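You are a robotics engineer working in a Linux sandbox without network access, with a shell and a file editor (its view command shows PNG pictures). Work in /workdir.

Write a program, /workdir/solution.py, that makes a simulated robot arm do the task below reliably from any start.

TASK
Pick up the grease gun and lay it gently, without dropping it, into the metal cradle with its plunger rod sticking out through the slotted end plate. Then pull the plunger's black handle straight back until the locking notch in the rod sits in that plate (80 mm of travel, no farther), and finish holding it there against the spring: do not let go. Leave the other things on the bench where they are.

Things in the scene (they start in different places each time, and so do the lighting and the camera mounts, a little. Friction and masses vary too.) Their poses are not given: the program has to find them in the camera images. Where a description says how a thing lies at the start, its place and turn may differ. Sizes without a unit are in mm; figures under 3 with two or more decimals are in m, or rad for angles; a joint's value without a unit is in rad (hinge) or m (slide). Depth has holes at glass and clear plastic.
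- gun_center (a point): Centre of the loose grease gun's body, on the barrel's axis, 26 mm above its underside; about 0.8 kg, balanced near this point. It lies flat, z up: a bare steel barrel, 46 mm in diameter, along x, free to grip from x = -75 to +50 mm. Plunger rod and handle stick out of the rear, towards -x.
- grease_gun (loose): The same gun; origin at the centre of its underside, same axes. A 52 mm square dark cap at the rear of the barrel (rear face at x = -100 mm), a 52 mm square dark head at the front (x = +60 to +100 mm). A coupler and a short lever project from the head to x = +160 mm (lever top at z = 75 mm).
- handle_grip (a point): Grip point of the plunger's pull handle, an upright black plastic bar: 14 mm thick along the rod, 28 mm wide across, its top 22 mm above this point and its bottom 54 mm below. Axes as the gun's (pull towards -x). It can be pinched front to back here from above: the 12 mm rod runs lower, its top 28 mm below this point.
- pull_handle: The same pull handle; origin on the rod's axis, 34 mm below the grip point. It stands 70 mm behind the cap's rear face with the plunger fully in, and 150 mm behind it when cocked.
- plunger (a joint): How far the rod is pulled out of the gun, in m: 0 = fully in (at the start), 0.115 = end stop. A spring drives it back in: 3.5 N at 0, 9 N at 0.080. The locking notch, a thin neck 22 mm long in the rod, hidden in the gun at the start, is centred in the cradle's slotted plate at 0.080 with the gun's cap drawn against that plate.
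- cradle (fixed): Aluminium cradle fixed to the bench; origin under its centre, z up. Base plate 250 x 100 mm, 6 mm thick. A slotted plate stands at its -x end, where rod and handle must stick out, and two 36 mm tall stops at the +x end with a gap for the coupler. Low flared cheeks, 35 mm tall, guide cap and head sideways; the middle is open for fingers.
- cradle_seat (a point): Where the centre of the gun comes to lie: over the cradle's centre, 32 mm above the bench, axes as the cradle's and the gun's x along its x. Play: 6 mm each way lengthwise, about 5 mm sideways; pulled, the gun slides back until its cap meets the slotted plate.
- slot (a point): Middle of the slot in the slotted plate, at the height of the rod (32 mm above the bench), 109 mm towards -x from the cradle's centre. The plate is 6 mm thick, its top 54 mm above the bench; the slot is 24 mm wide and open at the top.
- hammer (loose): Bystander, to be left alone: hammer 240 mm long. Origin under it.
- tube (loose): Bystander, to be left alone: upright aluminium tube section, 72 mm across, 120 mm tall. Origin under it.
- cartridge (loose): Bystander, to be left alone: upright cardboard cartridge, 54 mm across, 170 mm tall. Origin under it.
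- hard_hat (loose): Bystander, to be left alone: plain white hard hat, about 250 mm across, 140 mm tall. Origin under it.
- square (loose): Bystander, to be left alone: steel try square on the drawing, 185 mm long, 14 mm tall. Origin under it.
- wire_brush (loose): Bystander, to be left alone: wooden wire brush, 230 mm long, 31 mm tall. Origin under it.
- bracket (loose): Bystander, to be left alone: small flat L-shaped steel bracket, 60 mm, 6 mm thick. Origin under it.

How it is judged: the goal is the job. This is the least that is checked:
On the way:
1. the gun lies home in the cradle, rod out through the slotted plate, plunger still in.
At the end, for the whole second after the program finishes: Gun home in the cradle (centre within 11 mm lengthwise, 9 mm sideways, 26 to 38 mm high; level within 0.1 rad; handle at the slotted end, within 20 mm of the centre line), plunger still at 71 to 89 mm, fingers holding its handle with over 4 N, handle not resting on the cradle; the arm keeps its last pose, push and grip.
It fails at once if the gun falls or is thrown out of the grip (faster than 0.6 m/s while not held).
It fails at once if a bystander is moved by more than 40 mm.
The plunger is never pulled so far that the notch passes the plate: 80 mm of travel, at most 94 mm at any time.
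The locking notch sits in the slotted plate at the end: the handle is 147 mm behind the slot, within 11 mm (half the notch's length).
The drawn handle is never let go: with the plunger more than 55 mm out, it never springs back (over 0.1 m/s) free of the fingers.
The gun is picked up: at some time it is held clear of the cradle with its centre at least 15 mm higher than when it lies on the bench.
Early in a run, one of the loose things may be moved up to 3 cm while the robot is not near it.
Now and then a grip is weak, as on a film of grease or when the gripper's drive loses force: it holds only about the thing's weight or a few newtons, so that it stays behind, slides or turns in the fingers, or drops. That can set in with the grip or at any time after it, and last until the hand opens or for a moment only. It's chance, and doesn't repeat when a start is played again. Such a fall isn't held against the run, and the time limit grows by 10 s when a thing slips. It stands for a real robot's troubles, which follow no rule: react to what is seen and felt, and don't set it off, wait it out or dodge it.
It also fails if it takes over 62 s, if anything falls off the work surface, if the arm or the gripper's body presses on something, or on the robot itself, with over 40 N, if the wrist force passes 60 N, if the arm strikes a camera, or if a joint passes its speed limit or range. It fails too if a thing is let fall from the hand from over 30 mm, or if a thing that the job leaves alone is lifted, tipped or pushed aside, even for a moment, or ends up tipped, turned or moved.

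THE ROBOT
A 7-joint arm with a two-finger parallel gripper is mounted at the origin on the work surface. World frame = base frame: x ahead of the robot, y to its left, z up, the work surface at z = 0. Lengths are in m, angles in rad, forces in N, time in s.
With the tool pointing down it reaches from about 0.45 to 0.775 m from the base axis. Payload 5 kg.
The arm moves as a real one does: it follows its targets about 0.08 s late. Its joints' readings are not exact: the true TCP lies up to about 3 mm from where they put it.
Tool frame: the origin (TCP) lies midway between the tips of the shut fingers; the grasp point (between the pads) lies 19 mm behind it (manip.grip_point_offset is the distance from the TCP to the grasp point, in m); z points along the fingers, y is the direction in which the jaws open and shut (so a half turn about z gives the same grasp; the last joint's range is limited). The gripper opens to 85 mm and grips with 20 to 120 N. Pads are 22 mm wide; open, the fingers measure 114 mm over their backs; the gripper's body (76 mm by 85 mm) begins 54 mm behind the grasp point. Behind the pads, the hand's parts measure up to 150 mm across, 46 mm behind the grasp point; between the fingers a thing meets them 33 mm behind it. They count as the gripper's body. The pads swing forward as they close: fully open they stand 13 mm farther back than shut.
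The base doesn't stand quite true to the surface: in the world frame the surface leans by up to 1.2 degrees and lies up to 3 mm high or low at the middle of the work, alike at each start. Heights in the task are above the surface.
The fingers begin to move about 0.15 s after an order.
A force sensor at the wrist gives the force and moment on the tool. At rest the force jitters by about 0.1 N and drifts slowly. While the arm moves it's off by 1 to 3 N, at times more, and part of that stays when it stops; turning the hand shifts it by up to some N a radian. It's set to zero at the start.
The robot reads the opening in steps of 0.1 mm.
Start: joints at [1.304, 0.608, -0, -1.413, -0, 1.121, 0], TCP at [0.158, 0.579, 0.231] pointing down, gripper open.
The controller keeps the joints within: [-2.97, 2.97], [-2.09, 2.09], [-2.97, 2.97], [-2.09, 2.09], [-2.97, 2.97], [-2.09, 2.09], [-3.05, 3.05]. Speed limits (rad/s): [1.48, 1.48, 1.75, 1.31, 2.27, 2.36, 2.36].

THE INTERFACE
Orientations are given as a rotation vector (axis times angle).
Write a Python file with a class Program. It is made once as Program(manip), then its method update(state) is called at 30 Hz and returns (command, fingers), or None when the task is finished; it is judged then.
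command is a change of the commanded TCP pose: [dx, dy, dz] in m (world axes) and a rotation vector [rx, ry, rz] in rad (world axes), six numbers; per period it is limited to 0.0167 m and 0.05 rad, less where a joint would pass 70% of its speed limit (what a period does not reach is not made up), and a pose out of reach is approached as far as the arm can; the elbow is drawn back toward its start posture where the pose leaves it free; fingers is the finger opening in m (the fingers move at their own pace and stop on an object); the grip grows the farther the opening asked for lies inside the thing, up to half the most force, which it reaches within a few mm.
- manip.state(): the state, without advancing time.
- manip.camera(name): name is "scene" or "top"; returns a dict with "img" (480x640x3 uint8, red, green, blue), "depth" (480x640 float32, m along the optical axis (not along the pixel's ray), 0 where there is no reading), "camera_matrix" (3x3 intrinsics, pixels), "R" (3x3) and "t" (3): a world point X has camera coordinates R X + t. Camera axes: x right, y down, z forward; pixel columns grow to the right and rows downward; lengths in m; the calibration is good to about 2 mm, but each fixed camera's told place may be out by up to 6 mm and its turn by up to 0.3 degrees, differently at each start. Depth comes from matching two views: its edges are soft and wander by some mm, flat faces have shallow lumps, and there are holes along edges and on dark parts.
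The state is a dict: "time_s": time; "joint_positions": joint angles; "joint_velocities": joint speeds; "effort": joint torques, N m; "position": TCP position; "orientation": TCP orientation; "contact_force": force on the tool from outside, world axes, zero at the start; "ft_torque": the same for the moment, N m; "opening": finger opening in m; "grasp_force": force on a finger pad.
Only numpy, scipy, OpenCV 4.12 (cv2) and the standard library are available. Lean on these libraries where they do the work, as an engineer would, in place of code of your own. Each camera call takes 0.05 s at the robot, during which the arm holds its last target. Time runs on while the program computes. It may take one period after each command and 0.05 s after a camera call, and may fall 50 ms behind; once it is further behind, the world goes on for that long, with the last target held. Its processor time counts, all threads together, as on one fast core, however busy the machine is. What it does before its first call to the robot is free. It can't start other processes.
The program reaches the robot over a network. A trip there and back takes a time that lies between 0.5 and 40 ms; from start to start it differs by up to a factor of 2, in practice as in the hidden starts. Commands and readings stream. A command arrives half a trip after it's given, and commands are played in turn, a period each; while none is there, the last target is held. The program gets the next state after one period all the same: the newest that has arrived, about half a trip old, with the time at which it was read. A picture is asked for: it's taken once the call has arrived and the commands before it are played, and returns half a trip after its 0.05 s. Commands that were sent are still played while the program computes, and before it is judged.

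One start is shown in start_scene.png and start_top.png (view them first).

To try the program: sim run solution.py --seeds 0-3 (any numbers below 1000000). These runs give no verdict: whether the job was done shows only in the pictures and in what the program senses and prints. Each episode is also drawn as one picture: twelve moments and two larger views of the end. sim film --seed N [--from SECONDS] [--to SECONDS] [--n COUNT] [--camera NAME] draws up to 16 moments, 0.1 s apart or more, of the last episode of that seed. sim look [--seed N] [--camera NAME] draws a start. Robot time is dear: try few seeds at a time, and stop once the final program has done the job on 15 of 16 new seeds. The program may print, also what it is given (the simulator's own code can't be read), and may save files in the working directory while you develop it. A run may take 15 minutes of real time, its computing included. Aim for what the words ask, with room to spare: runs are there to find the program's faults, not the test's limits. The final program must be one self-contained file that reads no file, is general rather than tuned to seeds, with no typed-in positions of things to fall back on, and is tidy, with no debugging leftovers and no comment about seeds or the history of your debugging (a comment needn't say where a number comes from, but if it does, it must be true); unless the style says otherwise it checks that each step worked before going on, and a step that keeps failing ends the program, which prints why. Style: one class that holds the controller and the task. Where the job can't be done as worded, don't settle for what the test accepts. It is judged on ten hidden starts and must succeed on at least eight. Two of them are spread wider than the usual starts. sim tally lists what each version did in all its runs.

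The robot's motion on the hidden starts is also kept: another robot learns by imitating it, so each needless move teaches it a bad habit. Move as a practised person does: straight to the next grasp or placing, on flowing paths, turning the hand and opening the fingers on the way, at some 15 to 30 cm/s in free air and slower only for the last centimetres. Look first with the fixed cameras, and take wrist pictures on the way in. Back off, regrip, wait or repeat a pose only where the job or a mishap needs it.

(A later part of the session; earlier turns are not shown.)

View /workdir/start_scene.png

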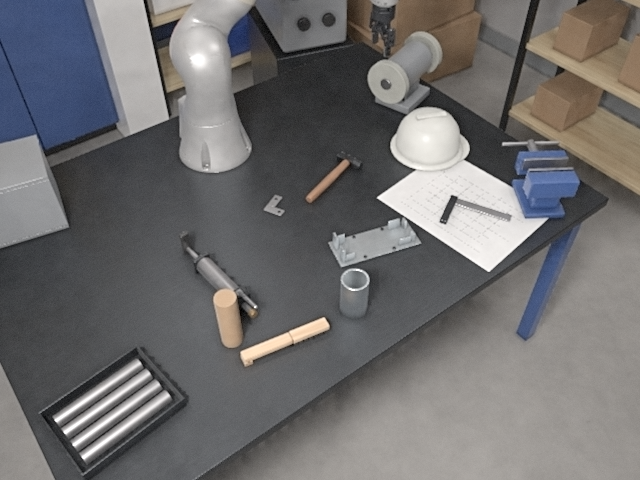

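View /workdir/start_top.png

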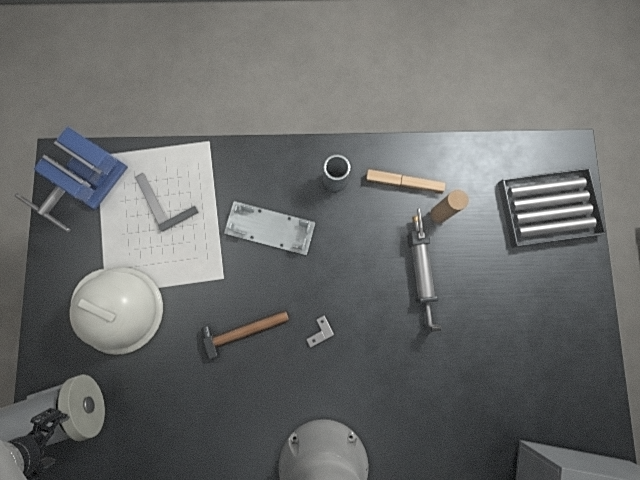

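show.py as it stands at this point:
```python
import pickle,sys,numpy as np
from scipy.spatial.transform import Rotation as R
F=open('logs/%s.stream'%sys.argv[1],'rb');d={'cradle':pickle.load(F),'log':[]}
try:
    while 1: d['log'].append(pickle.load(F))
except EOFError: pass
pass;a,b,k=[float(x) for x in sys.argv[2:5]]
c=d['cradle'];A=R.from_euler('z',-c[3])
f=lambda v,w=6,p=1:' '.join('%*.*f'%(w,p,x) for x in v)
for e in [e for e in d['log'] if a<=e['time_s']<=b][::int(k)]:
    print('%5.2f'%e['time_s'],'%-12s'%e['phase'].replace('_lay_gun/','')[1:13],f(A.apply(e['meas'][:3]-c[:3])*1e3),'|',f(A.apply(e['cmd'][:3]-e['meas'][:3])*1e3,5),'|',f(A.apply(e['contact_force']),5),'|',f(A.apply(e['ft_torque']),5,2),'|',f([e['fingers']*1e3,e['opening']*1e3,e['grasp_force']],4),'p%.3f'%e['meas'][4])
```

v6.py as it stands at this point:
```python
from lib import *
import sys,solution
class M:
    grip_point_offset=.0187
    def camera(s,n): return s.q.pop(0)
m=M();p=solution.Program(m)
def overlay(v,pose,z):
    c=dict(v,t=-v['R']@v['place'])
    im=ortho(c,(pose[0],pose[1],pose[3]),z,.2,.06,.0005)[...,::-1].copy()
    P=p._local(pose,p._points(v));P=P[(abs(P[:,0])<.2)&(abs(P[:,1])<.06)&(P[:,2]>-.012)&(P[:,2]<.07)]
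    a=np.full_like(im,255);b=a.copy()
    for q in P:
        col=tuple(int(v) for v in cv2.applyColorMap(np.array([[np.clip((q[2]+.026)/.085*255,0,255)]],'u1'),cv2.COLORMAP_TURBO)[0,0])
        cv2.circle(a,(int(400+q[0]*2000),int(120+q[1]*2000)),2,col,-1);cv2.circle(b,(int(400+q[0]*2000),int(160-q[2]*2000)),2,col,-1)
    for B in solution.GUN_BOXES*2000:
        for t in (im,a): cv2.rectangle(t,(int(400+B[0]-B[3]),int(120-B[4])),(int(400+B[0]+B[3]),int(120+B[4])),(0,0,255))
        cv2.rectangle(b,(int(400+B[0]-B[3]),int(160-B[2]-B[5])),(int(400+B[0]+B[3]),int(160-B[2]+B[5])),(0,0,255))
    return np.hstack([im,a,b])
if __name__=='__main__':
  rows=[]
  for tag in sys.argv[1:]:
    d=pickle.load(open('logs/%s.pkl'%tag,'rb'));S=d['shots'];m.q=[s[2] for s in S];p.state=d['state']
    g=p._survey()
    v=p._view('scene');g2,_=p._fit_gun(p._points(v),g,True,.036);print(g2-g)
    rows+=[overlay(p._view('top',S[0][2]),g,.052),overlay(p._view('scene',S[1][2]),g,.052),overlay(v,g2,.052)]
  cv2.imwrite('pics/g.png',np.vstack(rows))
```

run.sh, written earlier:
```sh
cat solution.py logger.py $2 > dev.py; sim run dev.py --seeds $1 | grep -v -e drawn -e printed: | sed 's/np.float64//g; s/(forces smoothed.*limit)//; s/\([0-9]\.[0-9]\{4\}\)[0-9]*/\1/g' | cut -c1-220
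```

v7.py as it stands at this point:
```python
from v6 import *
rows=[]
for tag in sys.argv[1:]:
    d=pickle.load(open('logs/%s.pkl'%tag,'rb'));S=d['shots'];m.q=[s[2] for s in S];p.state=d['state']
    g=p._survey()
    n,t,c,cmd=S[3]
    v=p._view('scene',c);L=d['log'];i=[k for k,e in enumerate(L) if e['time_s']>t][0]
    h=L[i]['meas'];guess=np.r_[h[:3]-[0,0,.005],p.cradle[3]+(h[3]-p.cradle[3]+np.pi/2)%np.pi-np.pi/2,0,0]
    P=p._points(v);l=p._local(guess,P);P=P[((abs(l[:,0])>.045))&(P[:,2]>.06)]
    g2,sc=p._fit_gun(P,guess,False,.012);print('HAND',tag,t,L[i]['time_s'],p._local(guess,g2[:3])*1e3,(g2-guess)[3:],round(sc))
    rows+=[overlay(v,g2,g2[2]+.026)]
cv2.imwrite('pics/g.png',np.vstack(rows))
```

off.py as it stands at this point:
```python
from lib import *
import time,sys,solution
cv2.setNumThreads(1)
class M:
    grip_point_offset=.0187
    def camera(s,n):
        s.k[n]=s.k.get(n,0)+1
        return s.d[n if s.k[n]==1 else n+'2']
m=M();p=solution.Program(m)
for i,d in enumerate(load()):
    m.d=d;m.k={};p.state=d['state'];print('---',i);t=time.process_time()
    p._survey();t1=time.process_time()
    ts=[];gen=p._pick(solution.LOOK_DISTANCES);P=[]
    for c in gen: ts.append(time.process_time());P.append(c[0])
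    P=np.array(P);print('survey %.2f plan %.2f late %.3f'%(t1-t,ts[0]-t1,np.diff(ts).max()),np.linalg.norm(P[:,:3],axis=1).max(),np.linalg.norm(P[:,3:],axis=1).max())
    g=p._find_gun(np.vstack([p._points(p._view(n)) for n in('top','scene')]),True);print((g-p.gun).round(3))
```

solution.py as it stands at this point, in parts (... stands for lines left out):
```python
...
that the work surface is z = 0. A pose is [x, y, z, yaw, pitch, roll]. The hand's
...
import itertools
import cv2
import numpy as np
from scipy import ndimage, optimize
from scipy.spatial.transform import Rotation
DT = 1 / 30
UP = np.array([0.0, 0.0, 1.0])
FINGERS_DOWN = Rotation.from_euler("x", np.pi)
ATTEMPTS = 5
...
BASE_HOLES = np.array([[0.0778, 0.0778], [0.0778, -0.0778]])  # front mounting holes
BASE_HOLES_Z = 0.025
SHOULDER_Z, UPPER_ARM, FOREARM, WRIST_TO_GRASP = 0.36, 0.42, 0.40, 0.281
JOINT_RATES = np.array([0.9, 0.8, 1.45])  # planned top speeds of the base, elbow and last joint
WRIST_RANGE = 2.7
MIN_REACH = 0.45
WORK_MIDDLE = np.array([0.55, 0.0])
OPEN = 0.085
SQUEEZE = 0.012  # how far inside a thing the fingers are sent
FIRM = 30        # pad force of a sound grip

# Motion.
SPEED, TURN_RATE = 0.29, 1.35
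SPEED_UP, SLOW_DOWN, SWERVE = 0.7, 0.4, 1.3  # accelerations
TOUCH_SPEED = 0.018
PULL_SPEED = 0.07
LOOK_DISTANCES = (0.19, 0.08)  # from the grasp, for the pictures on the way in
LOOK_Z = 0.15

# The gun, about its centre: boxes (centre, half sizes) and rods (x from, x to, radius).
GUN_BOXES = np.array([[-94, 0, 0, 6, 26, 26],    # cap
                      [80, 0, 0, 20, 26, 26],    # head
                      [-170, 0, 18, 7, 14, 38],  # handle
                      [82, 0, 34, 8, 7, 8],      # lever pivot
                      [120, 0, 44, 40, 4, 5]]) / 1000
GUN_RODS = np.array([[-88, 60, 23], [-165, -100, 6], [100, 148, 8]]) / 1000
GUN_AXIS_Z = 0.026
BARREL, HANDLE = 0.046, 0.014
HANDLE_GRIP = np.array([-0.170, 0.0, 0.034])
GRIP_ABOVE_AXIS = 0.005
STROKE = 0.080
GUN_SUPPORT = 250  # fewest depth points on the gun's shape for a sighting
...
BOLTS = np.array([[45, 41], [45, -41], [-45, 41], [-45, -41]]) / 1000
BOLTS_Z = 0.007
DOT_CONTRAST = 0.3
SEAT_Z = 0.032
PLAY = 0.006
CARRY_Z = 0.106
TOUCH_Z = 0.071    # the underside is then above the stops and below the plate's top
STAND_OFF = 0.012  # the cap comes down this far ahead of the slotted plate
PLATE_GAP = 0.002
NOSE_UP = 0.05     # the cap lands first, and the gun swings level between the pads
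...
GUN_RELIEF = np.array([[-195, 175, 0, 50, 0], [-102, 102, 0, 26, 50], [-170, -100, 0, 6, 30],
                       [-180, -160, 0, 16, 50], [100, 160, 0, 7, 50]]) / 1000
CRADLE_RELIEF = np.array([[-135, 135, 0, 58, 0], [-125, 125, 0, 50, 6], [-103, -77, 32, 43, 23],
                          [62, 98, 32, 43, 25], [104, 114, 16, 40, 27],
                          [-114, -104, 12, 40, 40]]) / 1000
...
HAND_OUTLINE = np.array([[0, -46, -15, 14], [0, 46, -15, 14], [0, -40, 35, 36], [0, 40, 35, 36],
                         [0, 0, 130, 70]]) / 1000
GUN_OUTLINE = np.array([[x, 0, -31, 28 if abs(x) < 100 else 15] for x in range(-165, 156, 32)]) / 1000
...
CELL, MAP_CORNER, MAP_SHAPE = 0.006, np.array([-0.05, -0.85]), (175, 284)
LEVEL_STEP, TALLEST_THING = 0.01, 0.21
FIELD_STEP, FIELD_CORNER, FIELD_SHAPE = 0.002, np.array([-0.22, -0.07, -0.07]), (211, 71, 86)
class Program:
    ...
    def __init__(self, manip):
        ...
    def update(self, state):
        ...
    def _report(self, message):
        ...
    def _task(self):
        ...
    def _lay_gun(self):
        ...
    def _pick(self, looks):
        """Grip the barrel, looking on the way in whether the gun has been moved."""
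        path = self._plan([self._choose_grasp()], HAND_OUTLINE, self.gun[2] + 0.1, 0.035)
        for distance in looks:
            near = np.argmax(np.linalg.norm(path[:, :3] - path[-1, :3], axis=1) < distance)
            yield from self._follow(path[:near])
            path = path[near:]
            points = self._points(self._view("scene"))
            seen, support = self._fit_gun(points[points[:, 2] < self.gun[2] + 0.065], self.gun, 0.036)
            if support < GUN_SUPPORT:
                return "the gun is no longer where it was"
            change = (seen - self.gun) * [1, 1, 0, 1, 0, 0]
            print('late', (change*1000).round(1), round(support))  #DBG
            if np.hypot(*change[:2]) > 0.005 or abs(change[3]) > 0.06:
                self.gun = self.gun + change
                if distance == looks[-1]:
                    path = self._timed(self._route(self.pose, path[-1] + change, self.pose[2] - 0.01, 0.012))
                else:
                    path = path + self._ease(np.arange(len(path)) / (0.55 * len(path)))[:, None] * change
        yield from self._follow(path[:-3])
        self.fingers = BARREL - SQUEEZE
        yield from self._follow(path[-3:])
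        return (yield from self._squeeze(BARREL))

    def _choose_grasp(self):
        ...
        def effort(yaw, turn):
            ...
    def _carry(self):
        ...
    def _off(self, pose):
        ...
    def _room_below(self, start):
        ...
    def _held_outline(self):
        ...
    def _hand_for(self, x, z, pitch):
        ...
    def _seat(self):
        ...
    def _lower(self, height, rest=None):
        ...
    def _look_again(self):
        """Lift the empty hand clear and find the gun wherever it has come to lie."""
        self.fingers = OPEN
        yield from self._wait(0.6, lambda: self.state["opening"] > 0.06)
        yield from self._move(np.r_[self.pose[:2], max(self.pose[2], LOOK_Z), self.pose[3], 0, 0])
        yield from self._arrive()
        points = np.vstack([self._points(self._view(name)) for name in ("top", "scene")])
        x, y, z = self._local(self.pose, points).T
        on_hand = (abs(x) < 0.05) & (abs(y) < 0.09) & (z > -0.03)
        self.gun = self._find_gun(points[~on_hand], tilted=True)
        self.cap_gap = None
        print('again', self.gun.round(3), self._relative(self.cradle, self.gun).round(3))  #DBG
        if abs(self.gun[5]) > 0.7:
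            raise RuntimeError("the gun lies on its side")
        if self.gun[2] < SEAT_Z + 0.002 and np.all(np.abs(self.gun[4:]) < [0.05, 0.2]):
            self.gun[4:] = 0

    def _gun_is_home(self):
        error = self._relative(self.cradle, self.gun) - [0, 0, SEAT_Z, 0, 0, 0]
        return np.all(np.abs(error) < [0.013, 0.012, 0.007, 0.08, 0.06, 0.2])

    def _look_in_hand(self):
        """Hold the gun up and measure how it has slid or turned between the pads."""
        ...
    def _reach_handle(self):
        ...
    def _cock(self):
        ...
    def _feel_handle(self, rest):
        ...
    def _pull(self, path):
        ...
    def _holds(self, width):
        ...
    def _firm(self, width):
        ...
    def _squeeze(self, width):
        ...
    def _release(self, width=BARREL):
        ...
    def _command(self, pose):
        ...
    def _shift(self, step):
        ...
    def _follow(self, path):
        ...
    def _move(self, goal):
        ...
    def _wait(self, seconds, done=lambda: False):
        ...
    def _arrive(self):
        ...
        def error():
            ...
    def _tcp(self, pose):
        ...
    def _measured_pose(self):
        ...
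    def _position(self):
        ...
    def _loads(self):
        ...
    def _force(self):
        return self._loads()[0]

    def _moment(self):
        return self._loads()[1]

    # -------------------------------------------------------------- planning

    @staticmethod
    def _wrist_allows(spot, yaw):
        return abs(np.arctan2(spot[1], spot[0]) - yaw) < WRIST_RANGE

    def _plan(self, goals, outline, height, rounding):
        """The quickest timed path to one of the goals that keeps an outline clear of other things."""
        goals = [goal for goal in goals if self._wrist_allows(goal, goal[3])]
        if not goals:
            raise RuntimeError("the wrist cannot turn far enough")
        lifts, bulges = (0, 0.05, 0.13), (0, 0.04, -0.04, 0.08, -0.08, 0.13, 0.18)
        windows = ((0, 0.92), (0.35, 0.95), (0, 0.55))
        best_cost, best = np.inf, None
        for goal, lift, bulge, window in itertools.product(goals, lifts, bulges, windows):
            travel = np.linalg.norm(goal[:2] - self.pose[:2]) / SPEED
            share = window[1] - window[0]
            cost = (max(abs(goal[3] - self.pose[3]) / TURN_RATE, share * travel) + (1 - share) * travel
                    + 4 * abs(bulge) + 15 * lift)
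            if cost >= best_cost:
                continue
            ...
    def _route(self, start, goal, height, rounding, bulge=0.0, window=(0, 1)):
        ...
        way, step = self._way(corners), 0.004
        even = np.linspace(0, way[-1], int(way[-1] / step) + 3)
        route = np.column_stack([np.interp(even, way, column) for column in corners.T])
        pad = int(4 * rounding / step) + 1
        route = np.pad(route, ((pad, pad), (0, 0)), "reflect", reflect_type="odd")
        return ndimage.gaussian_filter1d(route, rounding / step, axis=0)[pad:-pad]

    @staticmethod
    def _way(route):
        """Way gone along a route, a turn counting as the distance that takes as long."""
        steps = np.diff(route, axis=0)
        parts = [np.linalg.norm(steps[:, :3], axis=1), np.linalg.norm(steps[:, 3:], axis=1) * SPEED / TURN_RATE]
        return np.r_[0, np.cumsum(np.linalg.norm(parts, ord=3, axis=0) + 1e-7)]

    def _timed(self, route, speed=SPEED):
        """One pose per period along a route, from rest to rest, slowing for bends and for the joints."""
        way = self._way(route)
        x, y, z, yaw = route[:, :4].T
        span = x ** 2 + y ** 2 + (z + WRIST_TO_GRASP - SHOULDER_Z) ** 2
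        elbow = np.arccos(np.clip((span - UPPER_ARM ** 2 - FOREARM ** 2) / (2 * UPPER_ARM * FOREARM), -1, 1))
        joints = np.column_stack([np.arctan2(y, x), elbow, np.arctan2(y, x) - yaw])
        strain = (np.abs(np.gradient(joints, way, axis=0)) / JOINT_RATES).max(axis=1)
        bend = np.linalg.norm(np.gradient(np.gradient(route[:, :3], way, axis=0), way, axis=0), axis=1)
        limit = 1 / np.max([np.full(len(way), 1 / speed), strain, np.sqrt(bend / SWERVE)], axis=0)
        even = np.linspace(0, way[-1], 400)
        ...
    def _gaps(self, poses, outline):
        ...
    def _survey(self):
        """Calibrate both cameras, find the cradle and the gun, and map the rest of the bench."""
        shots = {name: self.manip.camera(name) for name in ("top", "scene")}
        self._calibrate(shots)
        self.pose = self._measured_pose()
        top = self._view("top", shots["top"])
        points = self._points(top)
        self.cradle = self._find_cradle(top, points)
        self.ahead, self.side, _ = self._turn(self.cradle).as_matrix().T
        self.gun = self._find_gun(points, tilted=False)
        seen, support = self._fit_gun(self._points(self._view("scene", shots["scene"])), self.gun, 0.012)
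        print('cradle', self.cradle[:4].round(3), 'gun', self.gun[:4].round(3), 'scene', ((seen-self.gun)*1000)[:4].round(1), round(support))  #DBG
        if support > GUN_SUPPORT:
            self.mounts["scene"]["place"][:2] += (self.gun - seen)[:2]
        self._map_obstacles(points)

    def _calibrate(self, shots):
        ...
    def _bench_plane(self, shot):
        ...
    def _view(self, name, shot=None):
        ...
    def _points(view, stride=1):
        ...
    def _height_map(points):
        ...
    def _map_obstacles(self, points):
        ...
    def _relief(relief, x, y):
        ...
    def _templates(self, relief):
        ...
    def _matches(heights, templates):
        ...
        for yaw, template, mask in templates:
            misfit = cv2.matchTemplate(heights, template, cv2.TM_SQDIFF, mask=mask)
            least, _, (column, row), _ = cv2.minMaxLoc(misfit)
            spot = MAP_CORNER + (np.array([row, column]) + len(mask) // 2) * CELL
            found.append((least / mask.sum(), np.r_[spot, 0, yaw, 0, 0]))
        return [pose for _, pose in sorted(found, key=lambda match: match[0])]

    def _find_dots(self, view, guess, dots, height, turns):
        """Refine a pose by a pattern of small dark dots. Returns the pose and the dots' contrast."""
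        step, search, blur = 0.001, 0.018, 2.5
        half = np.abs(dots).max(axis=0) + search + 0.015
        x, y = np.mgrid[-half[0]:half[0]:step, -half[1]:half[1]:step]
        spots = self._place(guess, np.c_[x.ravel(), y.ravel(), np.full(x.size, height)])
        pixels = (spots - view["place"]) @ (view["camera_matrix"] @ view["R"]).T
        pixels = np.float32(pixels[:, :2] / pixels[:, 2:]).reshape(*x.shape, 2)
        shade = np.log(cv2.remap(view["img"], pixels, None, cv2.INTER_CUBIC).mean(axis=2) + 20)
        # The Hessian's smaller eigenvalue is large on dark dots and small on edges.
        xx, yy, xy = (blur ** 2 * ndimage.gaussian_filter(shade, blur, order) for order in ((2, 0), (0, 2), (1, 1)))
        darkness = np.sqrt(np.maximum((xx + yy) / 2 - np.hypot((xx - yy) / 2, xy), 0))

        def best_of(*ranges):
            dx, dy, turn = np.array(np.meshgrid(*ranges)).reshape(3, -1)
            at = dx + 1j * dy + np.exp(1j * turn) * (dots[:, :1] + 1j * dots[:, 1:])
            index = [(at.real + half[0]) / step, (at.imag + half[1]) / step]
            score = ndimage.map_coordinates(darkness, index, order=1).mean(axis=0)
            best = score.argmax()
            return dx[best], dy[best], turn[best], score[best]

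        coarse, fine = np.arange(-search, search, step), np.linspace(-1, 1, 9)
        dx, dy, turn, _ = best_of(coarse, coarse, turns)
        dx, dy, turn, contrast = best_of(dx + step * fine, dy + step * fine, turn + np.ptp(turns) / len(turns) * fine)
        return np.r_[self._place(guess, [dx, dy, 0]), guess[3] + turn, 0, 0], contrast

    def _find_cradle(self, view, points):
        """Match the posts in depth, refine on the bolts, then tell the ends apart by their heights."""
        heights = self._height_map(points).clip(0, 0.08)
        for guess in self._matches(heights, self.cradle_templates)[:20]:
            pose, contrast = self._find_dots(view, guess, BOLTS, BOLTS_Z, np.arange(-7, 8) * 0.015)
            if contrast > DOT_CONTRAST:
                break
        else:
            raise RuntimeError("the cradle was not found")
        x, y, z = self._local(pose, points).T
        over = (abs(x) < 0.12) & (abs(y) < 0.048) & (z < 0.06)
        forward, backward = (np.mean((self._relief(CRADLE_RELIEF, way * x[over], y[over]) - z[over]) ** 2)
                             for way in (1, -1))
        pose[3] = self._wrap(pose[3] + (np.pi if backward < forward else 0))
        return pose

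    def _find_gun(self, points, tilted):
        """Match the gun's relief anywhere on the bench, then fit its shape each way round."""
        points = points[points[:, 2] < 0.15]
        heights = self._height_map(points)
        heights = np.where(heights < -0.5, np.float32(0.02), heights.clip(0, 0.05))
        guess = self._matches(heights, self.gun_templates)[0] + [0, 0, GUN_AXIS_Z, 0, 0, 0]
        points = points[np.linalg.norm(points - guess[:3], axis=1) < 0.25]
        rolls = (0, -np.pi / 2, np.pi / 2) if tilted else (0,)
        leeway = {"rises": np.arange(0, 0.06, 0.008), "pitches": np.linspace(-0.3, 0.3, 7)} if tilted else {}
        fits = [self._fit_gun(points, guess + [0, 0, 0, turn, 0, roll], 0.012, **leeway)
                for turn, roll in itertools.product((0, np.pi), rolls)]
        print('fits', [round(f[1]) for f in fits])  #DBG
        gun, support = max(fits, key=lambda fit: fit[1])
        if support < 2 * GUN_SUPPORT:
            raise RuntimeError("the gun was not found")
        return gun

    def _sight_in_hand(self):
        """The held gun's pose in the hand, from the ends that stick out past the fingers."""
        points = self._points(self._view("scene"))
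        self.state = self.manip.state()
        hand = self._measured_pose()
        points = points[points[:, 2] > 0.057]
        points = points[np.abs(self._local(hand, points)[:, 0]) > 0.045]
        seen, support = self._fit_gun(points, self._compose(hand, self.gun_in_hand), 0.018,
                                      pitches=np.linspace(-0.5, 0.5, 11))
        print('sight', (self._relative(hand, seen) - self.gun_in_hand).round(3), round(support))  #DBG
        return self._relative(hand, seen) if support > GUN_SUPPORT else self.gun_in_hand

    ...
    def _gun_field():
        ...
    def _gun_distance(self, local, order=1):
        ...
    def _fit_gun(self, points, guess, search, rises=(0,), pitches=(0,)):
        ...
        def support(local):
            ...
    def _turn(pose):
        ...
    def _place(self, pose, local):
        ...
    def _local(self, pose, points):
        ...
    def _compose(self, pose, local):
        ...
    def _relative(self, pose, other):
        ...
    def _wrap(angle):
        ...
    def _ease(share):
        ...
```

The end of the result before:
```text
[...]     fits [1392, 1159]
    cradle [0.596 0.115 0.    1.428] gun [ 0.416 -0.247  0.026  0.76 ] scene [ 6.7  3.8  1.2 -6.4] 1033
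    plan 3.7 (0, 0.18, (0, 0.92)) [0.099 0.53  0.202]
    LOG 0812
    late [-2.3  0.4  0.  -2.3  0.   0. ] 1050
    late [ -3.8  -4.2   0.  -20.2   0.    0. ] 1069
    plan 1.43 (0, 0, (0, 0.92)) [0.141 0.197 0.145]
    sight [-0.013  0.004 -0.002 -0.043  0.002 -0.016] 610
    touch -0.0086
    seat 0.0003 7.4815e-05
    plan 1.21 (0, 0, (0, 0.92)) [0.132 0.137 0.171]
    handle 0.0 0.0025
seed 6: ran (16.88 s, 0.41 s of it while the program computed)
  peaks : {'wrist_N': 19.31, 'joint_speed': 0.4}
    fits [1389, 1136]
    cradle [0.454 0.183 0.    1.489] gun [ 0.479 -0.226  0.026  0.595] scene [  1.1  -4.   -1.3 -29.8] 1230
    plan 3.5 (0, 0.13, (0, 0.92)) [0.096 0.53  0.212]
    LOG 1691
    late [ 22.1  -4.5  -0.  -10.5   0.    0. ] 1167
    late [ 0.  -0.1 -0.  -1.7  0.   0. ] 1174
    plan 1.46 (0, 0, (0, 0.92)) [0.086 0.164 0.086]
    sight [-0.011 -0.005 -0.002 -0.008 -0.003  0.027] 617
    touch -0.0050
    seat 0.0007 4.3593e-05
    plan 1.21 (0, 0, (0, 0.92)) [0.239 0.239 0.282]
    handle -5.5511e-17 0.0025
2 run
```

```bash
cd /workdir; python3 show.py 0812 9.4 11.2 1 | cut -c1-125 | tail -42; cat > v8.py <<'E'
from v6 import *
import io,contextlib,time
def patch(v,g,hx,hy,step=.0015):
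    x,y=np.mgrid[-hx:hx+1e-6:step,-hy:hy+1e-6:step]
    sp=p._place(g,np.c_[x.ravel(),y.ravel(),np.full(x.size,.012)])
    px=(sp-v['place'])@(v['camera_matrix']@v['R']).T;px=np.float32(px[:,:2]/px[:,2:]).reshape(*x.shape,2)
    sh=np.log(cv2.remap(v['img'],px,None,cv2.INTER_CUBIC).mean(2)+20).astype('f4')
    return cv2.GaussianBlur(sh,(0,0),1)-cv2.GaussianBlur(sh,(0,0),5)
ims=[]
for f in sorted(glob.glob('logs/*.pkl')):
    d=pickle.load(open(f,'rb'));S=d['shots'];m.q=[s[2] for s in S];p.state=d['state']
    with contextlib.redirect_stdout(io.StringIO()): p._survey()
    g=p.gun;v0=p._view('scene',S[1][2]);T=patch(v0,g,.18,.036)
    g0=p._fit_gun(p._points(v0),g,.012)[0]
    for s in S[2:]:
        if s[3][2]>.19 or np.linalg.norm(s[3][:2]-g[:2])>.2 or s[1]>4.6: pass
        if s[1]>5: continue
        v=p._view('scene',s[2]);best=[];t=time.time()
        for a in np.arange(-3,4)*.02:
            I=patch(v,g+[0,0,0,a,0,0],.18+.039,.036+.039)
            R=cv2.matchTemplate(I,T,cv2.TM_CCOEFF_NORMED);_,mx,_,l=cv2.minMaxLoc(R)
            best.append((mx,(l[1]-26)*1.5,(l[0]-26)*1.5,a))
        P=p._points(v);g2=p._fit_gun(P[P[:,2]<.09],g,.036)[0]
        print(f,round(s[1],1),np.array(max(best)),p._relative(g,g2)[[0,1,3]]*1e3,round(time.time()-t,3))
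    ims.append(np.hstack([patch(v0,g,.22,.075),patch(v,g,.22,.075)]))
cv2.imwrite('pics/g.png',np.clip(np.hstack(ims[:6])*200+128,0,255).astype('u1'))
E
python3 v8.py
```

```text
 9.82 seat/_lower   -12.2    0.3   47.1 |   0.1  -0.3  -1.6 |  -0.3   0.1  -7.6 | -0.00  0.22  0.01 | 34.0 44.1 62.4 p-0.050
 9.85 seat/_lower   -12.2    0.3   46.6 |   0.1  -0.3  -1.6 |  -0.4  -0.2  -7.4 |  0.00  0.22  0.01 | 34.0 44.1 62.4 p-0.050
 9.88 seat/_lower   -12.2    0.3   46.1 |   0.1  -0.3  -1.6 |  -0.2   0.2  -7.5 |  0.00  0.24  0.01 | 34.0 44.1 62.4 p-0.050
 9.92 seat/_lower   -12.2    0.3   45.6 |   0.1  -0.3  -1.6 |  -0.0  -0.1  -7.6 | -0.00  0.23  0.02 | 34.0 44.1 62.4 p-0.050
 9.95 seat/_lower   -12.2    0.3   45.1 |   0.1  -0.3  -1.6 |  -0.4   0.1  -7.9 | -0.01  0.23  0.01 | 34.0 44.1 62.4 p-0.050
 9.98 seat/_lower   -12.2    0.3   44.6 |   0.1  -0.3  -1.6 |  -0.4  -0.3  -7.6 | -0.01  0.23  0.03 | 34.0 44.1 62.4 p-0.050
10.02 seat/_lower   -12.2    0.3   44.1 |   0.1  -0.3  -1.6 |  -0.5  -0.2  -7.5 | -0.02  0.24  0.02 | 34.0 44.1 62.4 p-0.050
10.05 seat/_lower   -12.2    0.3   43.6 |   0.1  -0.3  -1.6 |  -0.4  -0.1  -7.3 | -0.02  0.24  0.01 | 34.0 44.1 62.4 p-0.050
10.08 seat/_lower   -12.2    0.3   43.1 |   0.1  -0.3  -1.6 |  -0.7  -0.2  -7.6 | -0.00  0.22  0.02 | 34.0 44.1 62.4 p-0.050
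10.12 seat/_lower   -12.2    0.3   42.6 |   0.1  -0.3  -1.6 |  -0.2  -0.5  -7.8 | -0.02  0.21  0.01 | 34.0 44.1 62.4 p-0.050
10.15 seat/_lower   -12.2    0.3   42.1 |   0.1  -0.3  -1.6 |  -0.4  -0.4  -7.8 | -0.02  0.22  0.02 | 34.0 44.1 62.4 p-0.050
10.18 seat/_lower   -12.2    0.3   41.6 |   0.1  -0.3  -1.6 |  -0.1  -0.5  -7.6 | -0.01  0.24  0.01 | 34.0 44.1 62.4 p-0.050
10.22 seat/_lower   -12.2    0.3   41.1 |   0.1  -0.2  -1.5 |  -0.2  -0.6  -7.5 | -0.04  0.26  0.02 | 34.0 44.1 62.4 p-0.050
10.25 seat/_lower   -12.2    0.3   40.6 |   0.1  -0.2  -1.1 |  -0.5  -0.1  -6.4 | -0.03  0.31  0.01 | 34.0 44.1 62.4 p-0.050
10.28 seat/_lower   -12.2    0.3   40.2 |   0.1  -0.2  -0.8 |  -0.5  -0.0  -5.9 | -0.03  0.35  0.02 | 34.0 44.1 62.5 p-0.050
10.32 seat/_lower   -12.2    0.3   39.8 |   0.1  -0.2  -0.5 |   0.2  -0.1  -5.1 | -0.05  0.38  0.03 | 34.0 44.1 62.6 p-0.050
10.35 seat/_lower   -12.2    0.3   39.5 |   0.1  -0.2  -0.4 |   0.3   0.1  -4.3 | -0.04  0.40  0.02 | 34.0 44.1 62.7 p-0.050
10.38 seat/_lower   -12.2    0.3   39.3 |   0.1  -0.2  -0.4 |   0.1   0.0  -3.9 | -0.03  0.41  0.01 | 34.0 44.1 62.7 p-0.050
10.42 seat/_lower   -12.2    0.2   39.2 |   0.0  -0.2  -0.3 |   0.3  -0.1  -3.6 | -0.02  0.42 -0.00 | 34.0 44.1 62.8 p-0.050
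10.45 seat/_lower   -12.1    0.2   39.1 |   0.0  -0.2  -0.4 |   0.5   0.3  -3.3 | -0.00  0.42 -0.01 | 34.0 44.1 62.8 p-0.050
10.48 seat/_lower   -12.1    0.2   39.0 |   0.0  -0.1  -0.4 |   0.4   0.1  -3.2 | -0.03  0.44 -0.01 | 34.0 44.1 62.8 p-0.050
10.52 seat/_lower   -12.1    0.2   38.8 |   0.0  -0.1  -0.4 |   0.6   0.4  -3.0 | -0.02  0.43 -0.02 | 34.0 44.1 62.8 p-0.050
10.55 seat/_lower   -12.1    0.2   38.7 |   0.0  -0.1  -0.4 |   0.6   0.2  -2.7 | -0.03  0.45  0.00 | 34.0 44.1 62.9 p-0.050
10.58 seat/_lower   -12.1    0.2   38.6 |   0.0  -0.1  -0.4 |   0.4   0.0  -2.4 | -0.03  0.46  0.00 | 34.0 44.1 62.9 p-0.050
10.62 seat/_lower   -12.1    0.2   38.5 |   0.0  -0.1  -0.4 |   0.7   0.1  -2.4 | -0.03  0.47  0.01 | 34.0 44.1 62.9 p-0.050
10.65 seat/_lower   -12.1    0.2   38.3 |   0.0  -0.1  -0.4 |   0.7   0.2  -2.2 | -0.04  0.48 -0.00 | 34.0 44.1 62.9 p-0.050
10.68 seat/_lower   -12.1    0.2   38.2 |   0.0  -0.1  -0.4 |   0.7   0.3  -1.8 | -0.05  0.50 -0.01 | 34.0 44.1 62.9 p-0.050
10.72 seat/_lower   -12.1    0.2   38.1 |   0.0  -0.1  -0.4 |   0.6  -0.0  -1.5 | -0.04  0.51  0.00 | 34.0 44.1 63.0 p-0.050
10.75 seat/_lower   -12.1    0.2   38.0 |  -0.0  -0.1  -0.4 |   0.7   0.0  -1.2 | -0.06  0.51  0.00 | 34.0 44.1 63.0 p-0.050
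10.78 seat/_lower   -12.1    0.1   37.8 |  -0.0  -0.1  -0.4 |   0.7  -0.1  -0.9 | -0.06  0.53 -0.00 | 34.0 44.1 63.0 p-0.050
10.82 seat/_lower   -12.1    0.1   37.7 |  -0.0  -0.1  -0.4 |   0.8   0.2  -0.6 | -0.05  0.53  0.01 | 34.0 44.1 63.0 p-0.050
10.85 seat/_lower   -12.1    0.1   37.6 |  -0.0  -0.1  -0.5 |   0.8   0.3  -0.2 | -0.04  0.55 -0.01 | 34.0 44.1 63.0 p-0.050
10.88 seat/_lower   -12.1    0.1   37.5 |  -0.0  -0.0  -0.5 |   0.6   0.5   0.3 | -0.05  0.55 -0.01 | 34.0 44.1 63.1 p-0.050
10.92 seat/_lower   -12.1    0.1   37.3 |  -0.0  -0.0   0.0 |   0.6   0.8   2.7 | -0.01  0.59  0.01 | 34.0 44.1 63.5 p-0.050
10.95 seat/_releas  -12.1    0.1   37.3 |  -0.0  -0.0   0.1 |  -0.2   2.5   8.8 |  0.31  0.69  0.03 | 66.0 44.1 64.1 p-0.050
10.98 seat/_releas  -12.1    0.1   37.3 |  -0.0   0.0   0.0 |  -0.0   1.9   6.7 |  0.20  0.67  0.03 | 66.0 44.1 63.9 p-0.050
11.02 seat/_releas  -12.1    0.1   37.3 |  -0.0  -0.0   0.0 |   0.3   0.9   1.8 |  0.02  0.64  0.02 | 66.0 44.1 63.3 p-0.050
11.05 seat/_releas  -12.1    0.1   37.3 |  -0.0  -0.0  -0.0 |   0.3   0.4   0.9 | -0.03  0.65  0.01 | 66.0 44.1 63.2 p-0.050
11.08 seat/_releas  -12.1    0.1   37.3 |  -0.0  -0.0  -0.0 |   0.4   0.3   0.8 | -0.04  0.63  0.01 | 66.0 44.1 63.2 p-0.050
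11.12 seat/_releas  -12.1    0.1   37.3 |  -0.0  -0.0  -0.0 |   0.4   0.3   0.8 | -0.05  0.62  0.01 | 66.0 44.1 63.2 p-0.050
11.15 seat/_releas  -12.1    0.1   37.3 |  -0.0  -0.0   0.0 |  -0.5  -0.2   0.2 |  0.01  0.10  0.01 | 66.0 47.7  0.0 p-0.050
11.18 reach_handle  -12.1    0.1   37.3 |  -0.0  -0.0   1.0 |  -0.4  -0.1   0.3 |  0.01  0.09  0.01 | 66.0 52.5  0.0 p-0.050
logs/0648.pkl 3.5 [ 0.9194 10.5    19.5     0.    ] [11.7163 21.1162  3.7623] 0.134
logs/0812.pkl 3.3 [0.9324 0.     0.     0.    ] [-1.3969  1.9087 -2.2886] 0.132
logs/0812.pkl 3.9 [0.9382 0.     0.     0.    ] [ -5.6595  -0.4605 -20.2057] 0.142
logs/1452.pkl 3.9 [ 0.9016 12.     13.5     0.    ] [ 11.1849  13.2186 -10.921 ] 0.119
logs/1691.pkl 3.4 [  0.9427  18.     -15.       0.    ] [ 15.7863 -16.1056 -10.4892] 0.129
logs/1691.pkl 4.0 [  0.9177  18.     -15.       0.    ] [ 17.6096 -16.421   -2.4196] 0.126
logs/4859.pkl 3.7 [ 0.9379 12.     10.5     0.    ] [12.6141  8.865  -9.7232] 0.121
logs/7062.pkl 3.7 [  0.9145  -1.5    -16.5      0.    ] [  0.093  -16.8241 -16.6827] 0.126
logs/7110.pkl 3.5 [  0.8685   0.     -25.5      0.    ] [  0.0275 -24.1164   2.5085] 0.118
logs/7435.pkl 3.6 [ 0.803 18.    -3.     0.   ] [ 17.5325  -3.1338 -14.2927] 0.139
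logs/9247.pkl 4.2 [ 0.8487 15.     12.      0.    ] [14.9351 11.5367  9.1799] 0.136
```

```bash
cd /workdir; python3 - <<'E'
s=open('solution.py').read()
def rep(a,b):
    global s
    assert s.count(a)==1,a
    s=s.replace(a,b)
def between(a,b,new):
    global s
    i=s.index(a);j=s.index(b,i);s=s[:i]+new+s[j:]
between('            points = self._points(self._view("scene"))\n            seen, support = self._fit_gun(points[points[:, 2] < self.gun[2]','                self.gun = self.gun + change','''            spot = self._track_gun()
            if spot is None:
                return "the gun is no longer where it was"
            change = np.r_[spot - self.gun[:3], 0, 0, 0]
            print('late', (change*1000).round(1)[:2])  #DBG
            if np.linalg.norm(change) > 0.0025:
''')
between('        seen, support = self._fit_gun(self._points(self._view("scene", shots','        self._map_obstacles(points)','''        scene = self._view("scene", shots["scene"])
        seen, contrast = self._find_dots(scene, self.cradle, BOLTS, BOLTS_Z, [0])
        print('cradle', self.cradle[:4].round(3), 'gun', self.gun[:4].round(3), 'scene', ((seen-self.cradle)*1000)[:2].round(1), round(contrast, 2))  #DBG
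        if contrast > 0.75 * DOT_CONTRAST:
            self.mounts["scene"]["place"] += self.cradle[:3] - seen[:3]
        self.first_gun, self.gun_picture = self.gun, self._gun_picture(scene, self.gun, 0)
''')
between('        x, y = np.mgrid[-half[0]:half[0]:step','        # The Hessian','''        shade = self._rectified(view, guess, half, height, step)
''')
rep('''    def _find_dots(self''','''    def _rectified(self, view, pose, half, height, step):
        """Log brightness on a level rectangle about a pose, x down the rows."""
        x, y = np.mgrid[-half[0]:half[0]:step, -half[1]:half[1]:step]
        spots = self._place(pose, np.c_[x.ravel(), y.ravel(), np.full(x.size, height)])
        pixels = (spots - view["place"]) @ (view["camera_matrix"] @ view["R"]).T
        pixels = np.float32(pixels[:, :2] / pixels[:, 2:]).reshape(*x.shape, 2)
        return np.log(cv2.remap(view["img"], pixels, None, cv2.INTER_CUBIC).mean(axis=2, dtype=np.float32) + 20)

    def _find_dots(self''')
rep('''    def _sight_in_hand(self):''','''    def _gun_picture(self, view, gun, margin):
        shade = self._rectified(view, gun, np.array([0.18, 0.036]) + margin, 0.012, TRACK_STEP)
        return cv2.GaussianBlur(shade, (0, 0), 1) - cv2.GaussianBlur(shade, (0, 0), 5)

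    def _track_gun(self):
        """Where the gun's first picture fits a new one, or None."""
        picture = self._gun_picture(self._view("scene"), self.first_gun, TRACK_RANGE)
        _, score, _, (column, row) = cv2.minMaxLoc(cv2.matchTemplate(picture, self.gun_picture, cv2.TM_CCOEFF_NORMED))
        print('track', round(score, 2))  #DBG
        shift = np.array([row, column]) * TRACK_STEP - TRACK_RANGE
        return self._place(self.first_gun, np.r_[shift, 0]) if score > 0.5 else None

    def _sight_in_hand(self):''')
rep("LOOK_Z = 0.15\n","LOOK_Z = 0.15\nTRACK_STEP, TRACK_RANGE = 0.0015, 0.045\n")
between('    @staticmethod\n    def _matches','    def _rectified','''    @staticmethod
    def _matches(heights, templates, count):
        """The poses of the best few separate matches in a height map, the best first."""
        misfits = np.array([cv2.matchTemplate(heights, template, cv2.TM_SQDIFF, mask=mask) / mask.sum()
                            for _, template, mask in templates])
        least = misfits.min(axis=0)
        cells = np.argwhere(least == ndimage.minimum_filter(least, 11))
        cells = cells[np.argsort(least[tuple(cells.T)])[:count]]
        half = len(templates[0][1]) // 2
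        return [np.r_[MAP_CORNER + (cell + half) * CELL, 0, templates[misfits[:, cell[0], cell[1]].argmin()][0], 0, 0]
                for cell in cells]

''')
rep("self._matches(heights, self.cradle_templates)[:20]","self._matches(heights, self.cradle_templates, 10)")
between('    def _find_gun(self','        if support < 2 * GUN','''    def _find_gun(self, clouds, tilted):
        """Match the gun's relief anywhere on the bench, then fit its shape each way round.

        Later point clouds only fill in the map where earlier ones see nothing.
        """
        clouds = [points[points[:, 2] < 0.15] for points in clouds]
        heights = np.full(MAP_SHAPE, 0.02, np.float32)
        for seen in map(self._height_map, reversed(clouds)):
            heights = np.where(seen > -0.5, seen.clip(0, 0.05), heights)
        points = np.vstack(clouds)
        points = points[points[:, 2] > 0.015]
        leeway = {"rises": np.arange(0, 0.06, 0.008), "pitches": np.linspace(-0.3, 0.3, 7)} if tilted else {}

        def fit(guess, turn, roll):
            return self._fit_gun(points, guess + [0, 0, GUN_AXIS_Z, turn, 0, roll], 0.012, **leeway)

        fits = [(*fit(guess, turn, 0), guess)
                for guess in self._matches(heights, self.gun_templates, 3) for turn in (0, np.pi)]
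        if tilted:
            guess = max(fits, key=lambda fit: fit[1])[2]
            fits += [fit(guess, turn, roll) for turn in (0, np.pi) for roll in (-np.pi / 2, np.pi / 2)]
        print('fits', [round(f[1]) for f in fits])  #DBG
        gun, support = max(fits, key=lambda fit: fit[1])[:2]
''')
rep("self._find_gun(points, tilted=False)","self._find_gun([points], tilted=False)")
between('        points = np.vstack([self._points(self._view(name))','        self.cap_gap = None','''        clouds = [self._points(self._view(name)) for name in ("top", "scene")]
        self.gun = self._find_gun([self._without_hand(points) for points in clouds], tilted=True)
''')
rep('''    def _gun_is_home(self):''','''    def _without_hand(self, points):
        x, y, z = self._local(self.pose, points).T
        return points[(abs(x) > 0.05) | (abs(y) > 0.09) | (z < -0.03)]

    def _gun_is_home(self):''')
open('solution.py','w').write(s)
E
sed -i "s/np.vstack(\[p._points(p._view(n)) for n in('top','scene')\])/[p._points(p._view(n)) for n in('top','scene')]/" off.py; sed -i "s/-e drawn/-e 'drawn, pic'/" run.sh
OMP_NUM_THREADS=1 OPENBLAS_NUM_THREADS=1 python3 off.py | grep -v -e late\ \\[ -e track -e plan\ [0-9].*\\[
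```

```text
--- 0
fits [1259, 999, 543, 575, 503, 427]
cradle [0.482 0.033 0.    1.306] gun [ 0.552 -0.317  0.024  0.78 ] scene [4.9 2.8] 0.39
survey 1.33 plan 0.01 late 0.008 0.009666516725192283 0.005584209367495279
fits [2506, 2036, 1023, 1268, 1036, 1119, 2284, 2284, 2009, 2014]
[-0.002 -0.    -0.001  0.002 -0.002  0.025]
--- 1
fits [1284, 1022, 449, 508, 548, 538]
cradle [0.583 0.073 0.    1.627] gun [ 0.434 -0.342  0.025  4.79 ] scene [-0.8 -3.1] 0.41
survey 1.09 plan 0.02 late 0.008 0.009667562734660596 0.0037430525487593762
fits [2321, 1909, 876, 1029, 1327, 1235, 2145, 2159, 1871, 1865]
[-0.     0.002  0.    -0.009 -0.009  0.118]
--- 2
fits [1379, 1094, 516, 513, 565, 554]
cradle [0.573 0.256 0.    1.873] gun [ 0.424 -0.232  0.026  1.154] scene [2.3 2.8] 0.41
survey 1.21 plan 0.02 late 0.009 0.009667367765962222 0.001830278237301237
fits [2317, 1962, 940, 930, 1457, 1492, 2134, 2134, 1917, 1961]
[ 0.001  0.    -0.    -0.015 -0.004 -0.085]
--- 3
fits [1347, 1117, 494, 587, 553, 557]
cradle [0.684 0.11  0.    1.257] gun [ 0.554 -0.352  0.025  4.045] scene [-3.5  5.3] 0.29
survey 1.28 plan 0.02 late 0.011 0.00966652856127367 0.004134235097969025
fits [2649, 2173, 963, 1191, 1359, 1141, 2434, 2460, 2156, 2150]
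[ 0.     0.001  0.    -0.007 -0.006  0.042]
--- 4
fits [1324, 1078, 512, 552, 634, 675]
cradle [0.662 0.039 0.    1.298] gun [ 0.469 -0.422  0.025  5.166] scene [-5.5  2.6] 0.37
survey 1.11 plan 0.02 late 0.008 0.009664472322425257 0.02297731297937656
fits [2224, 1828, 962, 949, 731, 710, 2021, 2044, 1807, 1800]
[ 0.001  0.001 -0.    -0.003  0.001  0.111]
--- 5
fits [1392, 1159, 560, 564, 427, 558]
cradle [0.596 0.115 0.    1.428] gun [ 0.416 -0.247  0.026  0.76 ] scene [-3.   0.4] 0.46
survey 1.17 plan 0.02 late 0.010 0.009666323013538406 0.006533939390841844
fits [2376, 1968, 965, 949, 1487, 1394, 2177, 2164, 1913, 1930]
[ 0.002 -0.     0.    -0.005  0.     0.018]
--- 6
fits [1215, 990, 563, 577, 562, 585]
cradle [0.587 0.192 0.    1.399] gun [ 0.522 -0.222  0.024  5.251] scene [7.2 0.8] 0.38
survey 1.05 plan 0.01 late 0.008 0.009659622452600974 0.025795929788532724
fits [2341, 1883, 1049, 1164, 1325, 1437, 2084, 2090, 1849, 1849]
[-0.001  0.001  0.    -0.     0.011  0.01 ]
--- 7
fits [1389, 1136, 594, 588, 562, 554]
cradle [0.454 0.183 0.    1.489] gun [ 0.479 -0.226  0.026  0.595] scene [-1.5 -5.9] 0.45
survey 0.95 plan 0.01 late 0.008 0.009666202010721677 0.008497434107985943
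fits [2509, 2045, 1021, 1001, 1295, 1261, 2315, 2283, 1979, 1999]
[ 0.001  0.    -0.    -0.013 -0.    -0.09 ]
```

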